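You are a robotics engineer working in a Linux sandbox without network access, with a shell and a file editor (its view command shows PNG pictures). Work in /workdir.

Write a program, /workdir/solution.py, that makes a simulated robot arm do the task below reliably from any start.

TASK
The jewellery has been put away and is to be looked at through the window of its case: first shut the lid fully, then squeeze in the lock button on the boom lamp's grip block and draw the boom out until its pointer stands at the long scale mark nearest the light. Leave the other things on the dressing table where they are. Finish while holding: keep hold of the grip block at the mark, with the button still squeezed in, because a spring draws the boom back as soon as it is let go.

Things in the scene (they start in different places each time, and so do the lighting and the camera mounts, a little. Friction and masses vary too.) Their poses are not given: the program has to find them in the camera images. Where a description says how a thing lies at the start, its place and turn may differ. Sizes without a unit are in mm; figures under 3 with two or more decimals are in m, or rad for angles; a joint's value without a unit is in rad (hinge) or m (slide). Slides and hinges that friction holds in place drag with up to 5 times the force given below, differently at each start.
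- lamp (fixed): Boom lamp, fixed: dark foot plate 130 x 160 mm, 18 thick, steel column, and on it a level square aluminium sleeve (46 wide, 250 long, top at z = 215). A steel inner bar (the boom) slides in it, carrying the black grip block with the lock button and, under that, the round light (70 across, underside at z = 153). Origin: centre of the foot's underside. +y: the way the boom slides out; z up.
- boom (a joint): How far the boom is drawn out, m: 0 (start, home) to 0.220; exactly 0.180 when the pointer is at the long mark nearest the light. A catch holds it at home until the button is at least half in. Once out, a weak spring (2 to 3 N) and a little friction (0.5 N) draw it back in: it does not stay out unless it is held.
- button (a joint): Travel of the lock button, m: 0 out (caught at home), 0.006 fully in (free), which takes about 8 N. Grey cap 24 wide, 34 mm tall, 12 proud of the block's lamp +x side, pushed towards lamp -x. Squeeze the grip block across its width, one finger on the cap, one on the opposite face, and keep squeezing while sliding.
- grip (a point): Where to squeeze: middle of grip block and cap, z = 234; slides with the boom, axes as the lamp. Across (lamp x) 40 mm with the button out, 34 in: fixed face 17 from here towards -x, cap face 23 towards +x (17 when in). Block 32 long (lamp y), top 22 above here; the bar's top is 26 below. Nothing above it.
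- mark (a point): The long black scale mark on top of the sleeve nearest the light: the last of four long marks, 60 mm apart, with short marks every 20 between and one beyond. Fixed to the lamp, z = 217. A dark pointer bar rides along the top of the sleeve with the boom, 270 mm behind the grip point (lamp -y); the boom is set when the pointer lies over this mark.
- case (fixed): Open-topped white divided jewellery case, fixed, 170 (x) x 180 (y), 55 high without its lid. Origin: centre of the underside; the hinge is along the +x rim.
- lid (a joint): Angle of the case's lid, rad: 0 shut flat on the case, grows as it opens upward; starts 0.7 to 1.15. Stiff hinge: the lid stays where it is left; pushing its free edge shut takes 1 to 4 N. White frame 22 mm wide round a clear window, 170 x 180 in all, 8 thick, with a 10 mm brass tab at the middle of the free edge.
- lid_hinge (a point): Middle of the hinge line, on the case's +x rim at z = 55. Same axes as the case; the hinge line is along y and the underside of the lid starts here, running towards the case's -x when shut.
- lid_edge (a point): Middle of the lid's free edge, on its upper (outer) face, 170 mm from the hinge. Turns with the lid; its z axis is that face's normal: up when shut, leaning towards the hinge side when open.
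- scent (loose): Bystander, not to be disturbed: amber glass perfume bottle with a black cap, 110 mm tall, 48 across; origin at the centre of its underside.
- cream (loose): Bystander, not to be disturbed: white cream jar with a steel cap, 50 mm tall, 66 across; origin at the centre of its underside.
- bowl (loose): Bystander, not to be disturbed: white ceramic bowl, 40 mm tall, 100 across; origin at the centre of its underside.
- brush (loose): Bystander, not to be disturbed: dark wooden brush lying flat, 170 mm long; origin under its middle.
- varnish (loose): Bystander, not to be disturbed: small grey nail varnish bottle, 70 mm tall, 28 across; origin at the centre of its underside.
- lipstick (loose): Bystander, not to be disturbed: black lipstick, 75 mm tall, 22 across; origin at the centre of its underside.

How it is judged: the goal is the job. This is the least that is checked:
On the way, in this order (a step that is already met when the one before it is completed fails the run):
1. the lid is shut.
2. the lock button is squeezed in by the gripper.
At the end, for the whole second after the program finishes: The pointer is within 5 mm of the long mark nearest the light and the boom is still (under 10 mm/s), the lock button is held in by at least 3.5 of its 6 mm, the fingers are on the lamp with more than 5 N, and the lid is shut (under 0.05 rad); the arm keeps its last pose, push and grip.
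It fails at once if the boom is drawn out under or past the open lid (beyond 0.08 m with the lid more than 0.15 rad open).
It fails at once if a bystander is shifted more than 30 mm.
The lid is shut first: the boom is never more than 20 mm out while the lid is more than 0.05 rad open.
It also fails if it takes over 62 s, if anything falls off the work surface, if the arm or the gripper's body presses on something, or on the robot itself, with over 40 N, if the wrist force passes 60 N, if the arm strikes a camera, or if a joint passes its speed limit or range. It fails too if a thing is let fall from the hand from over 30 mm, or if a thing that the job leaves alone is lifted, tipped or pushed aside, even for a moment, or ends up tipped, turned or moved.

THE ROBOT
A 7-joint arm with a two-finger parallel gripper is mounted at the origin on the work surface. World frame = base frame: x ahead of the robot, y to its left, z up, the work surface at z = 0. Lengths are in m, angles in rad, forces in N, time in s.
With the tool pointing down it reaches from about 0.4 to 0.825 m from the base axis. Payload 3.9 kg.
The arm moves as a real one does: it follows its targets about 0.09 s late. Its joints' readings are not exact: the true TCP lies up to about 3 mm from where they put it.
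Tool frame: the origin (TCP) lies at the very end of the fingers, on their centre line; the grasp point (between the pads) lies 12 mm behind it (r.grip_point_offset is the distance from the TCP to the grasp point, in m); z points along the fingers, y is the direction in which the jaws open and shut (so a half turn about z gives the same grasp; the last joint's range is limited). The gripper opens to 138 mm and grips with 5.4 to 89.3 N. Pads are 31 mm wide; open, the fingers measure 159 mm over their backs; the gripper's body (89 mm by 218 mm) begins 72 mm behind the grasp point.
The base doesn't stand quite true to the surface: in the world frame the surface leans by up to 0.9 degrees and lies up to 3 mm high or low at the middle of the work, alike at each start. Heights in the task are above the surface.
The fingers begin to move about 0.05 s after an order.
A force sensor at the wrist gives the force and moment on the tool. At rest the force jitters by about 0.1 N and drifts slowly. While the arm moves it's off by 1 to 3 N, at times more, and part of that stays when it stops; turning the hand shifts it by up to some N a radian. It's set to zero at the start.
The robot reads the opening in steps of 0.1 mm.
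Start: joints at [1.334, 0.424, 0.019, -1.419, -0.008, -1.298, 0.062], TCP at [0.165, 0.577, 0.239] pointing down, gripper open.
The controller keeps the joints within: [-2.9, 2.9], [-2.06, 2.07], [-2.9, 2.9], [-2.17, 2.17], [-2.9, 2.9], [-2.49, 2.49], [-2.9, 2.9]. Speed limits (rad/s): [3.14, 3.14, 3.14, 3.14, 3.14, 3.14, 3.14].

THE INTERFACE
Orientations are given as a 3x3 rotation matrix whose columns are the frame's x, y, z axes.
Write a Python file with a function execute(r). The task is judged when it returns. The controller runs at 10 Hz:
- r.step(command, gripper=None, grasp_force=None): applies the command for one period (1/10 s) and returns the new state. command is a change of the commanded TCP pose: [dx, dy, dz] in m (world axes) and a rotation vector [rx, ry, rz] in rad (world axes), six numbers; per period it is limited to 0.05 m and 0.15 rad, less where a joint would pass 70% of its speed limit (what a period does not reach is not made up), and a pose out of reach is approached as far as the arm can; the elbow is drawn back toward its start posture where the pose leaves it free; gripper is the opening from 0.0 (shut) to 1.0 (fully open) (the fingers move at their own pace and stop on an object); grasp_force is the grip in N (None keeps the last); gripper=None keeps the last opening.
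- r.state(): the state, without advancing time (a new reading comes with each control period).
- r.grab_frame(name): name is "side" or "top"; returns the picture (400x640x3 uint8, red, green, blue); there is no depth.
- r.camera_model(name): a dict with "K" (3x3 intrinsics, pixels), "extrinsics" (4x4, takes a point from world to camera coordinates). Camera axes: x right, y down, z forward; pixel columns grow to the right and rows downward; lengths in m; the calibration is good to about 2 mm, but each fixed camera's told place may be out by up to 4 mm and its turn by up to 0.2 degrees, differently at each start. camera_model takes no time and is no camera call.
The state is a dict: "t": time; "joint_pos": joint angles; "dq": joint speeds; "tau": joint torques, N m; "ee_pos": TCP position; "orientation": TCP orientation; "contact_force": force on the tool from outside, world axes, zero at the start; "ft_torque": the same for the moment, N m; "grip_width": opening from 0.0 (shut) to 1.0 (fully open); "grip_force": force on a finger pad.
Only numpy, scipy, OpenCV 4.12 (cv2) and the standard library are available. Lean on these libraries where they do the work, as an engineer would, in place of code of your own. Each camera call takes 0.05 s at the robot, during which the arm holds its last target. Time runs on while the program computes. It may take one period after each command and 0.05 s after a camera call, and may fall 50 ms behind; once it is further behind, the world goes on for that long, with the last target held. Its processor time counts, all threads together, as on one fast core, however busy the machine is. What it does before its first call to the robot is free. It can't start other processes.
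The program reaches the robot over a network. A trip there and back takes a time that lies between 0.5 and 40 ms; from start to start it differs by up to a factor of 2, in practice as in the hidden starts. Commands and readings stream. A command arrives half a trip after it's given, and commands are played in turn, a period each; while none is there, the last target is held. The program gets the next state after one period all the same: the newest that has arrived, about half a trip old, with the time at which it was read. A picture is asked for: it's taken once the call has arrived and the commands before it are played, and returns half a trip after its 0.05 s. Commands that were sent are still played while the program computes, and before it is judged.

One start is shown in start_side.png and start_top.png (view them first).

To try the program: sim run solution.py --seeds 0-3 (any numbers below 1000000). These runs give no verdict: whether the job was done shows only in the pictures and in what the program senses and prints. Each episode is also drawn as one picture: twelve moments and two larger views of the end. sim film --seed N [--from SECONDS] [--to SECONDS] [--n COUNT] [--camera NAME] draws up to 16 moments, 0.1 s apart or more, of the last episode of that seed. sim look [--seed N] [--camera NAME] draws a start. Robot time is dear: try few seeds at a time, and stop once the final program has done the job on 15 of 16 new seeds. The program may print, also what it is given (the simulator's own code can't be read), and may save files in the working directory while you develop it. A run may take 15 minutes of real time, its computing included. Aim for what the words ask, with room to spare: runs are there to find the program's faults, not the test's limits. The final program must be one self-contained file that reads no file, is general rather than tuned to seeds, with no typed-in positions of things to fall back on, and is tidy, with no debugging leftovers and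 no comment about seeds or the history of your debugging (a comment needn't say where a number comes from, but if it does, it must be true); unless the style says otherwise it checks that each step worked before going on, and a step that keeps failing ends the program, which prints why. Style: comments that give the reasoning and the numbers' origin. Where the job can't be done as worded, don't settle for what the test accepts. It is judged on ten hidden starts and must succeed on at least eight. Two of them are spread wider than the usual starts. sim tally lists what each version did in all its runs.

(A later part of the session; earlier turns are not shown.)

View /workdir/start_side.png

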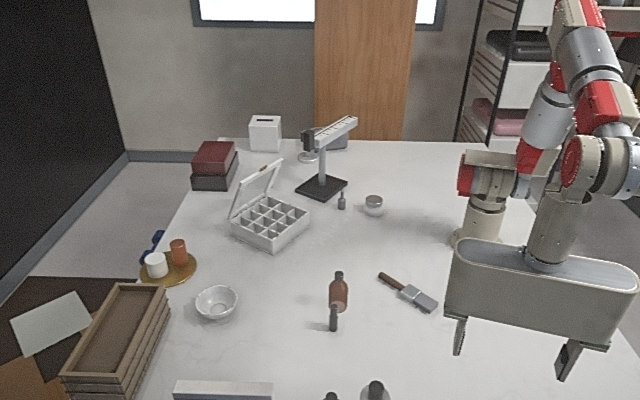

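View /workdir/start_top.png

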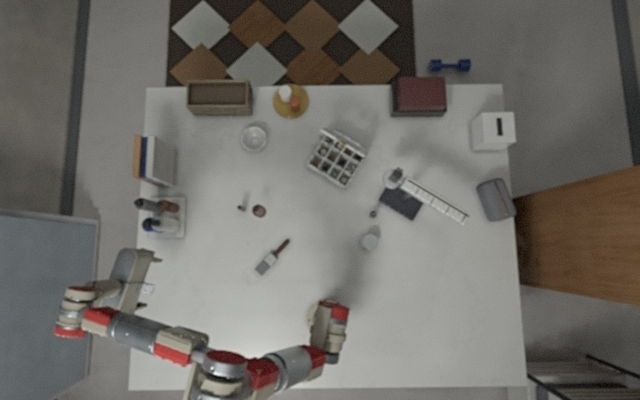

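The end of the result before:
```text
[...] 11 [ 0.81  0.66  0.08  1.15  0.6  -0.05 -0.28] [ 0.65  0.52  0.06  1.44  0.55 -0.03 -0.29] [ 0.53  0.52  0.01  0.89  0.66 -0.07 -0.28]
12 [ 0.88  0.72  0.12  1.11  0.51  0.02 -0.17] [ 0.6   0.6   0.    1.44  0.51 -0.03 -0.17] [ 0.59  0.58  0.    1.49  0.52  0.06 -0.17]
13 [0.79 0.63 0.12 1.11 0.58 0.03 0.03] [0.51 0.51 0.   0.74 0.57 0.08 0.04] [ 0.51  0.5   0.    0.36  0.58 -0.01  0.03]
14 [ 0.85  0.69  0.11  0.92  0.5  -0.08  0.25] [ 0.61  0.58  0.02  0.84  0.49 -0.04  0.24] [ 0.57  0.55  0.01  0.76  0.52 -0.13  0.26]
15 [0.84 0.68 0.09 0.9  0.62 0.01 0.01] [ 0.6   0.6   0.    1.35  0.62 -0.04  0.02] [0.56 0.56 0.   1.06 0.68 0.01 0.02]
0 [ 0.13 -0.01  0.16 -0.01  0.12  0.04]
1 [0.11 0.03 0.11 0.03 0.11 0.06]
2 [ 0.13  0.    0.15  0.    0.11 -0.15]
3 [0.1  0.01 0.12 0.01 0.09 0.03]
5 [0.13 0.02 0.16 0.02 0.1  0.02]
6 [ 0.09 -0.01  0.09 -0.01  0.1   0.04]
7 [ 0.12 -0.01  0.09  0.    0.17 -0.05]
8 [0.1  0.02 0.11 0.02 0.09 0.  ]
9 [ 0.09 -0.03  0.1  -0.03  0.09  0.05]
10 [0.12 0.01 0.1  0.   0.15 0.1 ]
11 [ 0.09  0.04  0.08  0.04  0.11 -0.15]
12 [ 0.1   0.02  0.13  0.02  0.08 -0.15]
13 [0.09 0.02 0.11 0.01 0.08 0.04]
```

```bash
cd /workdir; sed -n '1,45p;255,500p' solution.py; python3 -m pyflakes solution.py 2>/dev/null; sim run solution.py --seeds 100-103
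```

```text
"""Shut the jewellery case, then draw the lamp's boom out to its mark and hold it.

The lamp and the case are found by matching flat drawings of their faces against
the two camera pictures. That is good to some 5 mm (the cameras' own error); the
wrist force takes up the rest wherever the hand touches something.
Units are m, rad, N and s, except in the drawings, which are in mm.
"""
from collections import namedtuple

import cv2
import numpy as np
from scipy.ndimage import gaussian_filter1d, map_coordinates
from scipy.optimize import minimize
from scipy.spatial.transform import Rotation

DT = 0.1                    # control period
UP = np.array([0.0, 0.0, 1.0])
FULL_OPENING = 0.138
FINGER_THICKNESS = 0.0105   # (159 over the backs - 138 opening) / 2
FORCE_LIMIT = 42.0          # give up well short of the 60 N allowed at the wrist

# From the task's description.
START_TCP = (0.165, 0.577, 0.239)
HINGE = (0.085, 0.0, 0.055)     # in the case's frame
LID_THICKNESS = 0.008
TAB_RADIUS = 0.175              # the 10 mm tab stands out from the 170 mm lid
PUSH_RADIUS = 0.160             # middle of the frame, which spans 148 to 170 mm
GRIP_HEIGHT = 0.234
BLOCK_TOP = 0.256
SQUEEZED_WIDTH = 0.034
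BOOM_TRAVEL = 0.180
# Measured in the pictures: at home the block is 80 mm ahead of the foot's centre.
GRIP_AHEAD = 0.080


class Failure(Exception):
    """A step that did not work; the message says why."""


# ------------------------------------------------------------------ seeing

# A level drawing in a thing's own frame: the camera it is matched in, its height
# (m), its extent (x0, x1, y0, y1), a background grey and rectangles
# (x0, x1, y0, y1, grey). Sizes the task doesn't give (the sleeve's place on the
# foot, the pointer's rod, the compartments) were measured in rectified pictures.
    old, new = (np.log(rectify(filtered(views, grey), strip, lamp, 0.001).mean(axis=1) + 1)
                for views in (before, after))
    # Keep what is as thin as the pointer; drop the arm's shadow.
    darker = gaussian_filter1d(old - new, 2) - gaussian_filter1d(old - new, 7)
    was = np.argmin(np.where(abs(y - LONG_MARKS[0]) < 10, darker, np.inf))
    now = np.argmax(np.where(abs(y - LONG_MARKS[-1]) < 25, darker, -np.inf))
    # Both lines must stand out, about equally, from the rest; if not, the arm is in the way.
    rest = abs(darker[(abs(y - y[was]) > 20) & (abs(y - y[now]) > 20)]).max()
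    weak, strong = sorted([-darker[was], darker[now]])
    if weak < 1.5 * rest or strong > 3 * weak:
        return None
    return (y[now] - y[was]) / 1000


# ------------------------------------------------------------------ moving

def hand_down(pose):
    """Tool pointing down with its jaws along the thing's x axis."""
    return np.column_stack([pose[:3, 1], pose[:3, 0], -UP])


def reaching_out(orientation, point):
    """The orientation, leant outwards if need be: upright, the elbow is nearly straight at 0.8 m."""
    radius = np.hypot(*point[:2])
    lean = np.clip((radius - 0.75) / 0.3, 0.0, 0.25)
    return Rotation.from_rotvec(lean * np.cross(point, UP) / radius).as_matrix() @ orientation


def turn_between(start, end):
    return Rotation.from_matrix(end @ start.T).as_rotvec()


def ease(length, speed):
    """Fractions of a path, one a period: minimum jerk, whose peak is 1.875 times its mean speed."""
    u = np.linspace(0, 1, max(3, int(np.ceil(1.875 * length / speed / DT))) + 1)
    return u ** 3 * (10 - 15 * u + 6 * u ** 2)


class Arm:
    """Moves of the TCP, with the wrist force watched in every period.

    Moves are planned from the commanded pose, not the measured one: the arm lags and
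    swings a few mm about its target, and chasing that only feeds the swing.
    """

    def __init__(self, r):
        self.r = r
        self.state = r.state()
        self.commanded = np.array(START_TCP)
        start = self.state["orientation"]
        self.commanded_orientation = hand_down(frame(0, 0, np.arctan2(start[1, 1], start[0, 1])))
        self.bias = np.zeros(3)

    @property
    def position(self):
        return np.array(self.state["ee_pos"])

    @property
    def force(self):
        return self.state["contact_force"] - self.bias

    @property
    def opening(self):
        return self.state["grip_width"] * FULL_OPENING

    def step(self, shift=(0, 0, 0), turn=(0, 0, 0), opening=None, grip=None):
        gripper = None if opening is None else opening / FULL_OPENING
        self.state = self.r.step(np.r_[shift, turn], gripper=gripper, grasp_force=grip)
        self.commanded = self.commanded + shift
        self.commanded_orientation = Rotation.from_rotvec(turn).as_matrix() @ self.commanded_orientation

    def guarded_step(self, shift=(0, 0, 0), turn=(0, 0, 0), limit=FORCE_LIMIT, **fingers):
        self.step(shift, turn, **fingers)
        force = self.force
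        if np.linalg.norm(force) > limit:
            self.step(0.005 * force / np.linalg.norm(force))    # give way before stopping
            raise Failure(f"unexpected force {force.round(1)} N at {self.position.round(3)}")

    def slide(self, along, distance=0.0, softness=8e-5, **fingers):
        """One period on a rail: go `distance` along it and give way across it.

        The servo winds up against anything that holds it off its target, by several N
        a second for each mm. So across the rail the target yields to the force
        (`softness`, m per N and period) and is drawn to where the hand really is, which
        keeps it from running away while friction holds the joints still.
        """
        give = softness * self.force + 0.3 * (self.position - self.commanded)
        give = np.clip(give - (give @ along) * along, -0.0015, 0.0015)
        if self.state["grip_force"] < 0.2:      # nothing touched yet: stay put, don't sink
            give = 0.0
        self.guarded_step(distance * along + give, limit=30.0, **fingers)

    def tare(self):
        """Zero the force at rest and clear of everything: moving and turning shift it."""
        readings = []
        for _ in range(3):
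            self.step()
            readings.append(self.state["contact_force"])
        self.bias = np.mean(readings, axis=0)

    def move(self, shift, turn=np.zeros(3), speed=0.3, limit=FORCE_LIMIT):
        # A radian of turn is given as much time as 0.3 m of travel.
        length = max(np.linalg.norm(shift), 0.3 * np.linalg.norm(turn))
        for part in np.diff(ease(length, speed)):
            self.guarded_step(part * shift, part * turn, limit)

    def go(self, target, orientation, tolerance, speed=0.3, limit=FORCE_LIMIT):
        """Move in free space and wait until the hand has stayed within `tolerance` for 0.3 s."""
        self.move(target - self.commanded, turn_between(self.commanded_orientation, orientation), speed, limit)
        for _ in range(2):
            errors = []
            for _ in range(15):
                self.guarded_step(limit=limit)
                errors.append(target - self.position)
                if len(errors) >= 3 and np.linalg.norm(errors[-3:], axis=1).max() < tolerance:
                    return
            # What outlasts a swing is a standing offset: make it up, once and for all.
            offset = np.mean(errors[-12:], axis=0)
            self.move(offset, speed=0.03, limit=limit)
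            self.commanded = np.array(target)
        if np.linalg.norm(offset) > tolerance + 0.003:
            raise Failure(f"the arm can't reach {target.round(3)}")


# ------------------------------------------------------------------ the job

def push_lid(arm, case, angle):
    """Push the lid down along its arc with the shut fingers; True if it was felt to shut."""
    def tip(a):
        # The sloping lid meets the fingertips' leading edge, a finger ahead of the TCP.
        return on_lid(case, a, PUSH_RADIUS, LID_THICKNESS) + FINGER_THICKNESS * case[:3, 0]

    start, slow = angle + 0.15, 0.10    # 24 mm clear of the lid; 16 mm short of shut
    path = tip(start + (slow - start) * ease(PUSH_RADIUS * abs(start - slow), 0.08))
    hands = [reaching_out(hand_down(case), point) for point in path]

    # Come in with the fingertips at least 30 mm over the tab and never lower than they are.
    arm.step(opening=0.0, grip=30.0)
    height = max(on_lid(case, start, TAB_RADIUS, LID_THICKNESS)[2] + 0.03, arm.commanded[2])
    arm.move((height - arm.commanded[2]) * UP)
    arm.go(np.r_[path[0, :2], height], hands[0], tolerance=0.010)
    arm.go(path[0], hands[0], tolerance=0.005, speed=0.12)
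    arm.tare()

    loads = []
    for k in range(1, len(path)):
        arm.guarded_step(path[k] - path[k - 1], turn_between(hands[k - 1], hands[k]))
        loads.append(arm.force[2])

    # The hinge's drag is anything from 1 to 20 N, so the stop is told by the force
    # rising over that drag while the hand stands still. Creep down at 7 mm/s, to at
    # most 12 mm past the expected stop.
    drag = max(*loads[-5:], 0.0)
    for _ in range(40):
        before = arm.position[2]
        arm.guarded_step(-0.0007 * UP)
        lowest = arm.position[2]
        stopped = arm.force[2] > drag + 6.0 and before - lowest < 0.0003
        if stopped:
            break
    # Unload slowly, or the wound-up servo flicks the fingers sideways.
    for _ in range(15):
        arm.guarded_step(0.001 * UP)
        if arm.force[2] < 1.0:
            break
    # The surface's lean and height and the arm's own error come to about 8 mm at most.
    return stopped and abs(lowest - tip(0.0)[2]) < 0.008


def hover_over_block(arm, lamp):
    """Up first, then across with the fingertips 35 mm over the block and the jaws wide of it."""
    height = BLOCK_TOP + 0.035
    arm.move((height - arm.commanded[2]) * UP)
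    arm.step(opening=0.075)
    arm.go((lamp @ [0.0, GRIP_AHEAD, height, 1])[:3], hand_down(lamp), tolerance=0.006, speed=0.22)


def shut_lid(arm, case, angle, lamp):
    """Shut the lid, then look at it from the next station, where the arm is out of the way."""
    for _ in range(2):
        felt = push_lid(arm, case, angle)
        hover_over_block(arm, lamp)
        seen = lid_angle(look(arm.r, 2), case)
        # The cameras tell the angle to some 0.05 rad only; the touch is the finer check.
        if felt and (seen is None or seen < 0.12):
            print("Lid shut: stop felt,", "tab hidden." if seen is None else f"seen at {seen:.2f} rad.")
            return
        angle = angle if seen is None else max(seen, 0.1)
    raise Failure(f"the lid did not shut (stop felt: {felt}, angle seen: {seen})")


def squeeze_button(arm, lamp):
    """Close on block and cap, letting the block centre the hand, until the button is fully in."""
    along = lamp[:3, 1]
    # 2 mm high keeps the fingertips over the sleeve's top and the pads still on the cap.
    target = (lamp @ [0.0, GRIP_AHEAD, GRIP_HEIGHT + 0.002 - arm.r.grip_point_offset, 1])[:3]
    for _ in range(2):
        arm.tare()
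        arm.go(target, hand_down(lamp), tolerance=0.0025, speed=0.08, limit=12.0)
        arm.tare()
        # Lightly and slowly at first, so that the finger which touches first can pull the hand over.
        for opening in np.arange(0.064, 0.026, -0.002):
            arm.slide(along, opening=opening, grip=15.0)
        # Then five times the button's 8 N, and ample friction for the 3 N spring.
        for _ in range(6):
            arm.slide(along, opening=0.0, grip=40.0)
        width = arm.opening
        if abs(width - SQUEEZED_WIDTH) < 0.0015 and arm.state["grip_force"] > 20.0:
            print(f"Button in: jaws at {width * 1000:.1f} mm.")
            return
        for _ in range(5):
            arm.slide(along, opening=0.075)
        hover_over_block(arm, lamp)
    raise Failure(f"the button did not go in (jaws at {width * 1000:.1f} mm instead of 34)")


def feel_home(arm, along):
    """The TCP's place with the boom against its inner stop, in case gripping drew it out a little."""
    for _ in range(20):
        if arm.force @ along > 3.0:
            return arm.position
        arm.slide(along, -0.0007)
    raise Failure("the boom's home stop was not felt")


def settle_boom(arm, along, home, travel):
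    """Creep until the hand rests `travel` from home, and leave nothing for the servo to wind up on."""
    errors = []
    for _ in range(40):
        errors.append(travel - np.linalg.norm(arm.position - home))
        if len(errors) >= 5 and np.abs(errors[-5:]).max() < 0.0008:
            break
        arm.slide(along, np.clip(0.12 * errors[-1], -0.002, 0.002))
    if abs(errors[-1]) > 0.002:
        raise Failure(f"the boom stays {abs(errors[-1]) * 1000:.0f} mm off the mark")
    speeds = []
    for _ in range(25):
        before = arm.position
        arm.slide(along, softness=0.0)
        speeds.append(abs((arm.position - before) @ along) / DT)
        if len(speeds) >= 10 and max(speeds[-7:]) < 0.002:     # a fifth of what counts as still
            return
    raise Failure("the boom does not come to rest")


def draw_boom(arm, lamp, first_views):
seed 100: ran (35.6 s, 1.68 s of it while the program computed)
  peaks (forces smoothed over 0.04 s; joint_speed as a share of its limit): {'wrist_N': 10.61, 'joint_speed': 0.21}
  printed:
    Lid shut: stop felt, seen at 0.00 rad.
    Button in: jaws at 33.9 mm.
    Holding the boom: hand 179.7 mm out, pointer not clear in the picture.
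seed 101: ran (36.88 s, 1.81 s of it while the program computed)
  peaks (forces smoothed over 0.04 s; joint_speed as a share of its limit): {'wrist_N': 12.87, 'joint_speed': 0.24}
  printed:
    Lid shut: stop felt, seen at 0.01 rad.
    Button in: jaws at 33.9 mm.
    Holding the boom: hand 179.6 mm out, pointer seen 179 mm out.
seed 102: ran (36.45 s, 1.66 s of it while the program computed)
  peaks (forces smoothed over 0.04 s; joint_speed as a share of its limit): {'wrist_N': 13.55, 'joint_speed': 0.2}
  printed:
    Lid shut: stop felt, seen at 0.02 rad.
    Button in: jaws at 33.9 mm.
    Holding the boom: hand 179.6 mm out, pointer seen 180 mm out.
seed 103: ran (35.54 s, 1.77 s of it while the program computed)
  peaks (forces smoothed over 0.04 s; joint_speed as a share of its limit): {'wrist_N': 12.41, 'joint_speed': 0.24}
  printed:
    Lid shut: stop felt, seen at 0.01 rad.
    Button in: jaws at 33.9 mm.
    Holding the boom: hand 179.9 mm out, pointer seen 180 mm out.
seed 100 drawn, picture: /workdir/pics/film_38_100.png
seed 101 drawn, picture: /workdir/pics/film_38_101.png
seed 102 drawn, picture: /workdir/pics/film_38_102.png
seed 103 drawn, picture: /workdir/pics/film_38_103.png
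4 run
```

```bash
cd /workdir; sim run solution.py --seeds 104-109 | grep -v drawn;  sim run solution.py --seeds 110-115 | grep -v drawn; sim tally; python3 - <<'E'
import cv2,glob,numpy as np
A=[];B=[]
for s in range(100,116):
    im=cv2.imread(glob.glob(f'pics/film_*_{s}.png')[0])
    a=cv2.resize(im[740:1050,740:1020],(480,500),interpolation=cv2.INTER_CUBIC);cv2.putText(a,str(s),(5,25),0,.9,(0,255,255),2);A.append(a)
cv2.imwrite('pics/a.png',np.vstack([np.hstack(A[i:i+4]) for i in range(0,16,4)]))
E
```

View /workdir/pics/a.png

```text
seed 104: ran (37.05 s, 1.75 s of it while the program computed)
  peaks (forces smoothed over 0.04 s; joint_speed as a share of its limit): {'wrist_N': 14.39, 'joint_speed': 0.21}
  printed:
    Lid shut: stop felt, seen at 0.02 rad.
    Button in: jaws at 33.9 mm.
    Holding the boom: hand 179.5 mm out, pointer seen 179 mm out.
seed 105: ran (35.65 s, 1.77 s of it while the program computed)
  peaks (forces smoothed over 0.04 s; joint_speed as a share of its limit): {'wrist_N': 13.42, 'joint_speed': 0.2}
  printed:
    Lid shut: stop felt, seen at 0.02 rad.
    Button in: jaws at 33.9 mm.
    Holding the boom: hand 179.7 mm out, pointer seen 179 mm out.
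seed 106: ran (35.86 s, 1.63 s of it while the program computed)
  peaks (forces smoothed over 0.04 s; joint_speed as a share of its limit): {'wrist_N': 16.1, 'joint_speed': 0.2}
  printed:
    Lid shut: stop felt, seen at 0.02 rad.
    Button in: jaws at 33.9 mm.
    Holding the boom: hand 179.8 mm out, pointer seen 180 mm out.
seed 107: ran (35.03 s, 1.68 s of it while the program computed)
  peaks (forces smoothed over 0.04 s; joint_speed as a share of its limit): {'wrist_N': 14.53, 'joint_speed': 0.25}
  printed:
    Lid shut: stop felt, seen at -0.03 rad.
    Button in: jaws at 33.9 mm.
    Holding the boom: hand 180.4 mm out, pointer seen 181 mm out.
seed 108: ran (35.49 s, 1.78 s of it while the program computed)
  peaks (forces smoothed over 0.04 s; joint_speed as a share of its limit): {'wrist_N': 15.15, 'joint_speed': 0.25}
  printed:
    Lid shut: stop felt, seen at -0.02 rad.
    Button in: jaws at 33.9 mm.
    Holding the boom: hand 179.9 mm out, pointer seen 178 mm out.
seed 109: ran (35.52 s, 1.79 s of it while the program computed)
  peaks (forces smoothed over 0.04 s; joint_speed as a share of its limit): {'wrist_N': 12.99, 'joint_speed': 0.24}
  printed:
    Lid shut: stop felt, seen at 0.01 rad.
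    Button in: jaws at 33.9 mm.
    Holding the boom: hand 180.0 mm out, pointer seen 179 mm out.
6 run
seed 110: ran (34.18 s, 1.76 s of it while the program computed)
  peaks (forces smoothed over 0.04 s; joint_speed as a share of its limit): {'wrist_N': 16.53, 'joint_speed': 0.32}
  printed:
    Lid shut: stop felt, seen at 0.05 rad.
    Button in: jaws at 33.9 mm.
    Holding the boom: hand 179.6 mm out, pointer seen 180 mm out.
seed 111: ran (34.74 s, 1.7 s of it while the program computed)
  peaks (forces smoothed over 0.04 s; joint_speed as a share of its limit): {'wrist_N': 14.56, 'joint_speed': 0.24}
  printed:
    Lid shut: stop felt, seen at 0.00 rad.
    Button in: jaws at 33.9 mm.
    Holding the boom: hand 179.5 mm out, pointer seen 180 mm out.
seed 112: ran (34.33 s, 1.62 s of it while the program computed)
  peaks (forces smoothed over 0.04 s; joint_speed as a share of its limit): {'wrist_N': 15.22, 'joint_speed': 0.26}
  printed:
    Lid shut: stop felt, seen at 0.03 rad.
    Button in: jaws at 33.9 mm.
    Holding the boom: hand 180.0 mm out, pointer seen 179 mm out.
seed 113: ran (34.73 s, 1.66 s of it while the program computed)
  peaks (forces smoothed over 0.04 s; joint_speed as a share of its limit): {'wrist_N': 11.96, 'joint_speed': 0.21}
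  printed:
    Lid shut: stop felt, seen at 0.01 rad.
    Button in: jaws at 33.9 mm.
    Holding the boom: hand 180.0 mm out, pointer seen 179 mm out.
seed 114: ran (36.44 s, 1.71 s of it while the program computed)
  peaks (forces smoothed over 0.04 s; joint_speed as a share of its limit): {'wrist_N': 20.95, 'joint_speed': 0.25}
  printed:
    Lid shut: stop felt, seen at 0.01 rad.
    Button in: jaws at 33.9 mm.
    Holding the boom: hand 180.0 mm out, pointer seen 179 mm out.
seed 115: ran (36.23 s, 1.71 s of it while the program computed)
  peaks (forces smoothed over 0.04 s; joint_speed as a share of its limit): {'wrist_N': 12.91, 'joint_speed': 0.22}
  printed:
    Lid shut: stop felt, seen at 0.02 rad.
    Button in: jaws at 33.9 mm.
    Holding the boom: hand 180.2 mm out, pointer seen 180 mm out.
6 run
version 1, cap.py: 3 runs, on seeds 0-2; peak wrist force 1 N, highest fall 0 mm, largest shift of a thing to be left alone 0 mm
version 2, cap.py: 13 runs, on seeds 3-15; peak wrist force 1 N, highest fall 0 mm, largest shift of a thing to be left alone 0 mm
version 3, dev.py: 1 runs, on seeds 0; peak wrist force 23 N, highest fall 0 mm, largest shift of a thing to be left alone 0 mm
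version 4, reach.py: 1 runs, on seeds 2; peak wrist force 4 N, highest fall 0 mm, largest shift of a thing to be left alone 0 mm
version 5, dev.py: 4 runs, on seeds 1-4; peak wrist force 27 N, highest fall 0 mm, largest shift of a thing to be left alone 0 mm
version 6, dev.py: 4 runs, on seeds 4-7; peak wrist force 14 N, highest fall 0 mm, largest shift of a thing to be left alone 0 mm
version 7, dev.py: 4 runs, on seeds 8-11; peak wrist force 25 N, highest fall 0 mm, largest shift of a thing to be left alone 0 mm
version 8, dev.py: 4 runs, on seeds 10-13; peak wrist force 17 N, highest fall 0 mm, largest shift of a thing to be left alone 0 mm
version 9, solution.py as it stands: 16 runs, on seeds 100-115; peak wrist force 21 N, highest fall 0 mm, largest shift of a thing to be left alone 0 mm
```

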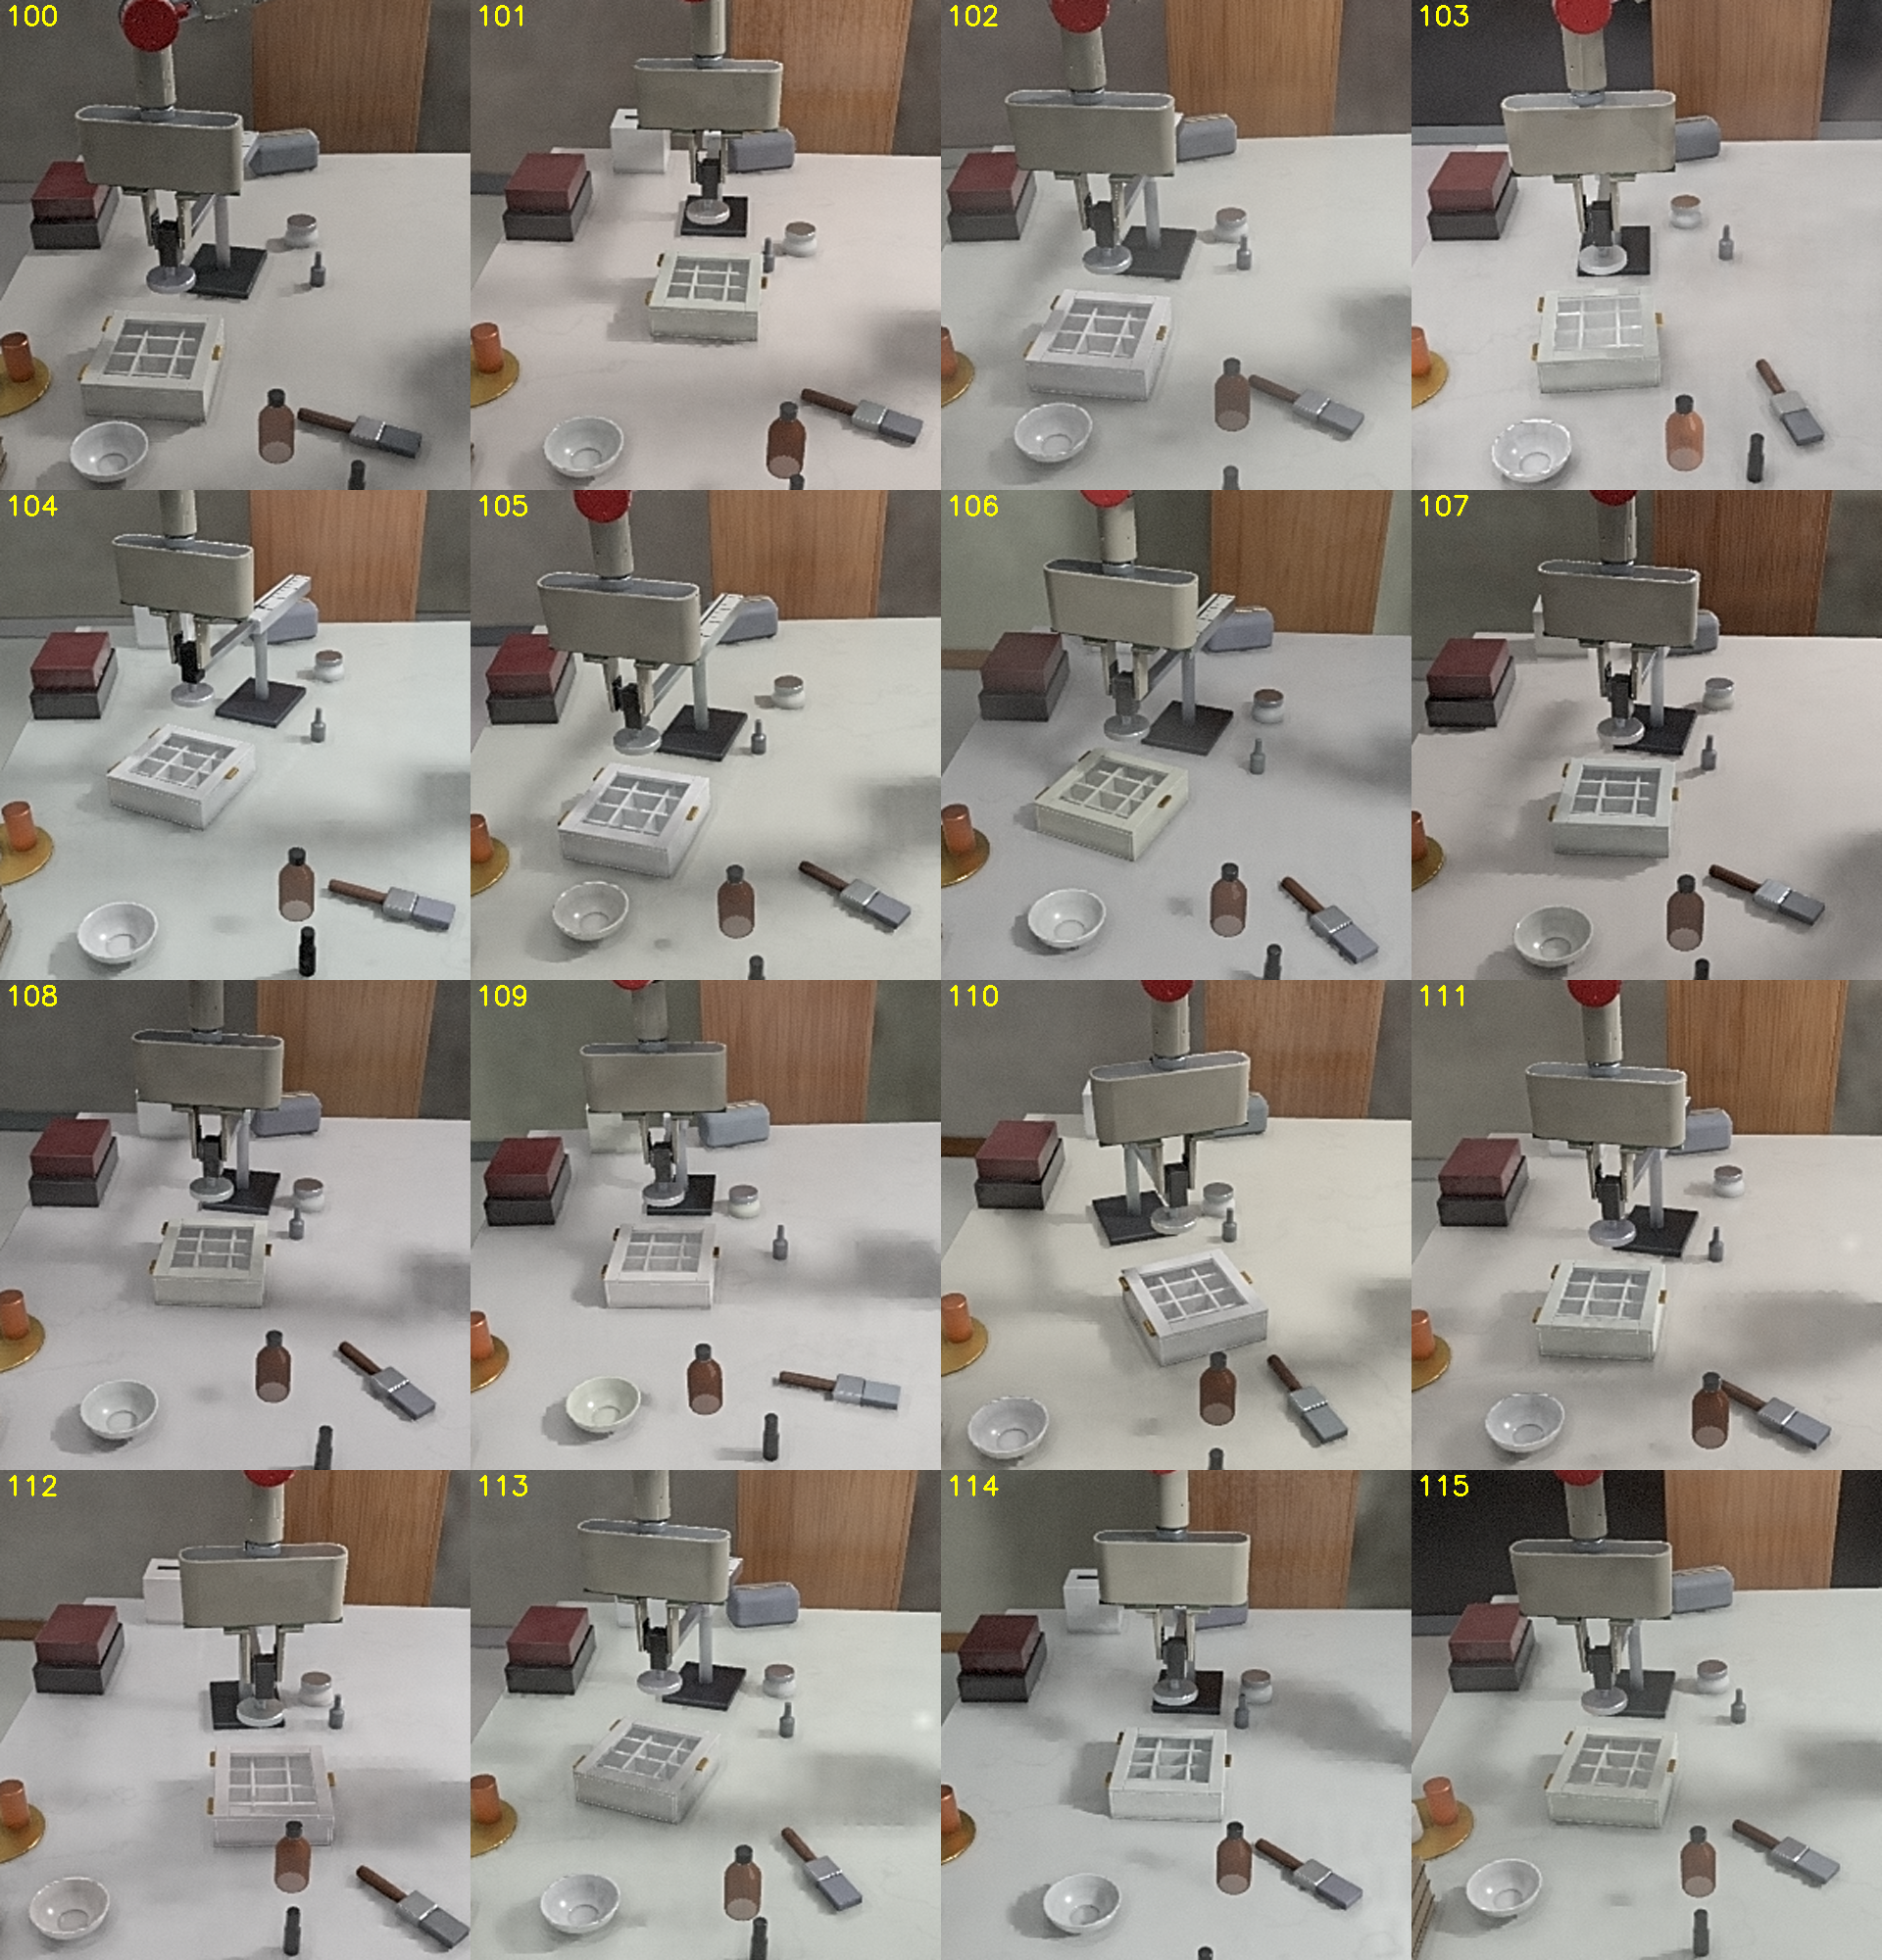

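```bash
cd /workdir; python3 - <<'E'
import cv2,glob,numpy as np
a=cv2.imread(glob.glob('pics/film_*_110.png')[0])[890:1000,830:960]
b=cv2.imread(glob.glob('pics/film_*_100.png')[0])[810:920,300:460]
cv2.imwrite('pics/a.png',cv2.resize(np.hstack([a,b]),None,fx=6.5,fy=6.5,interpolation=cv2.INTER_CUBIC))
E
```

View /workdir/pics/a.png

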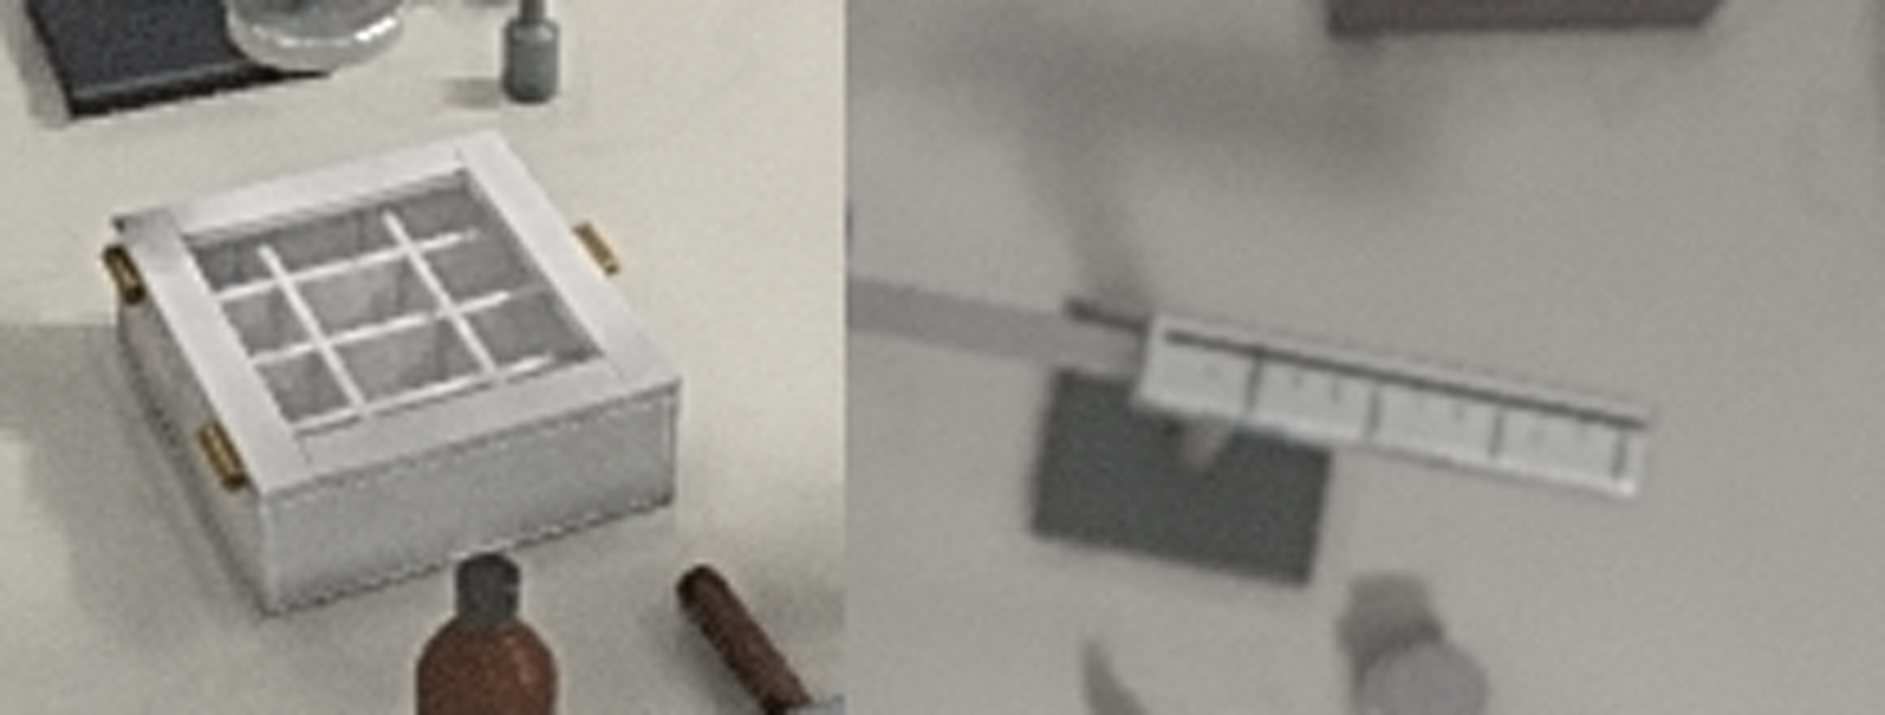

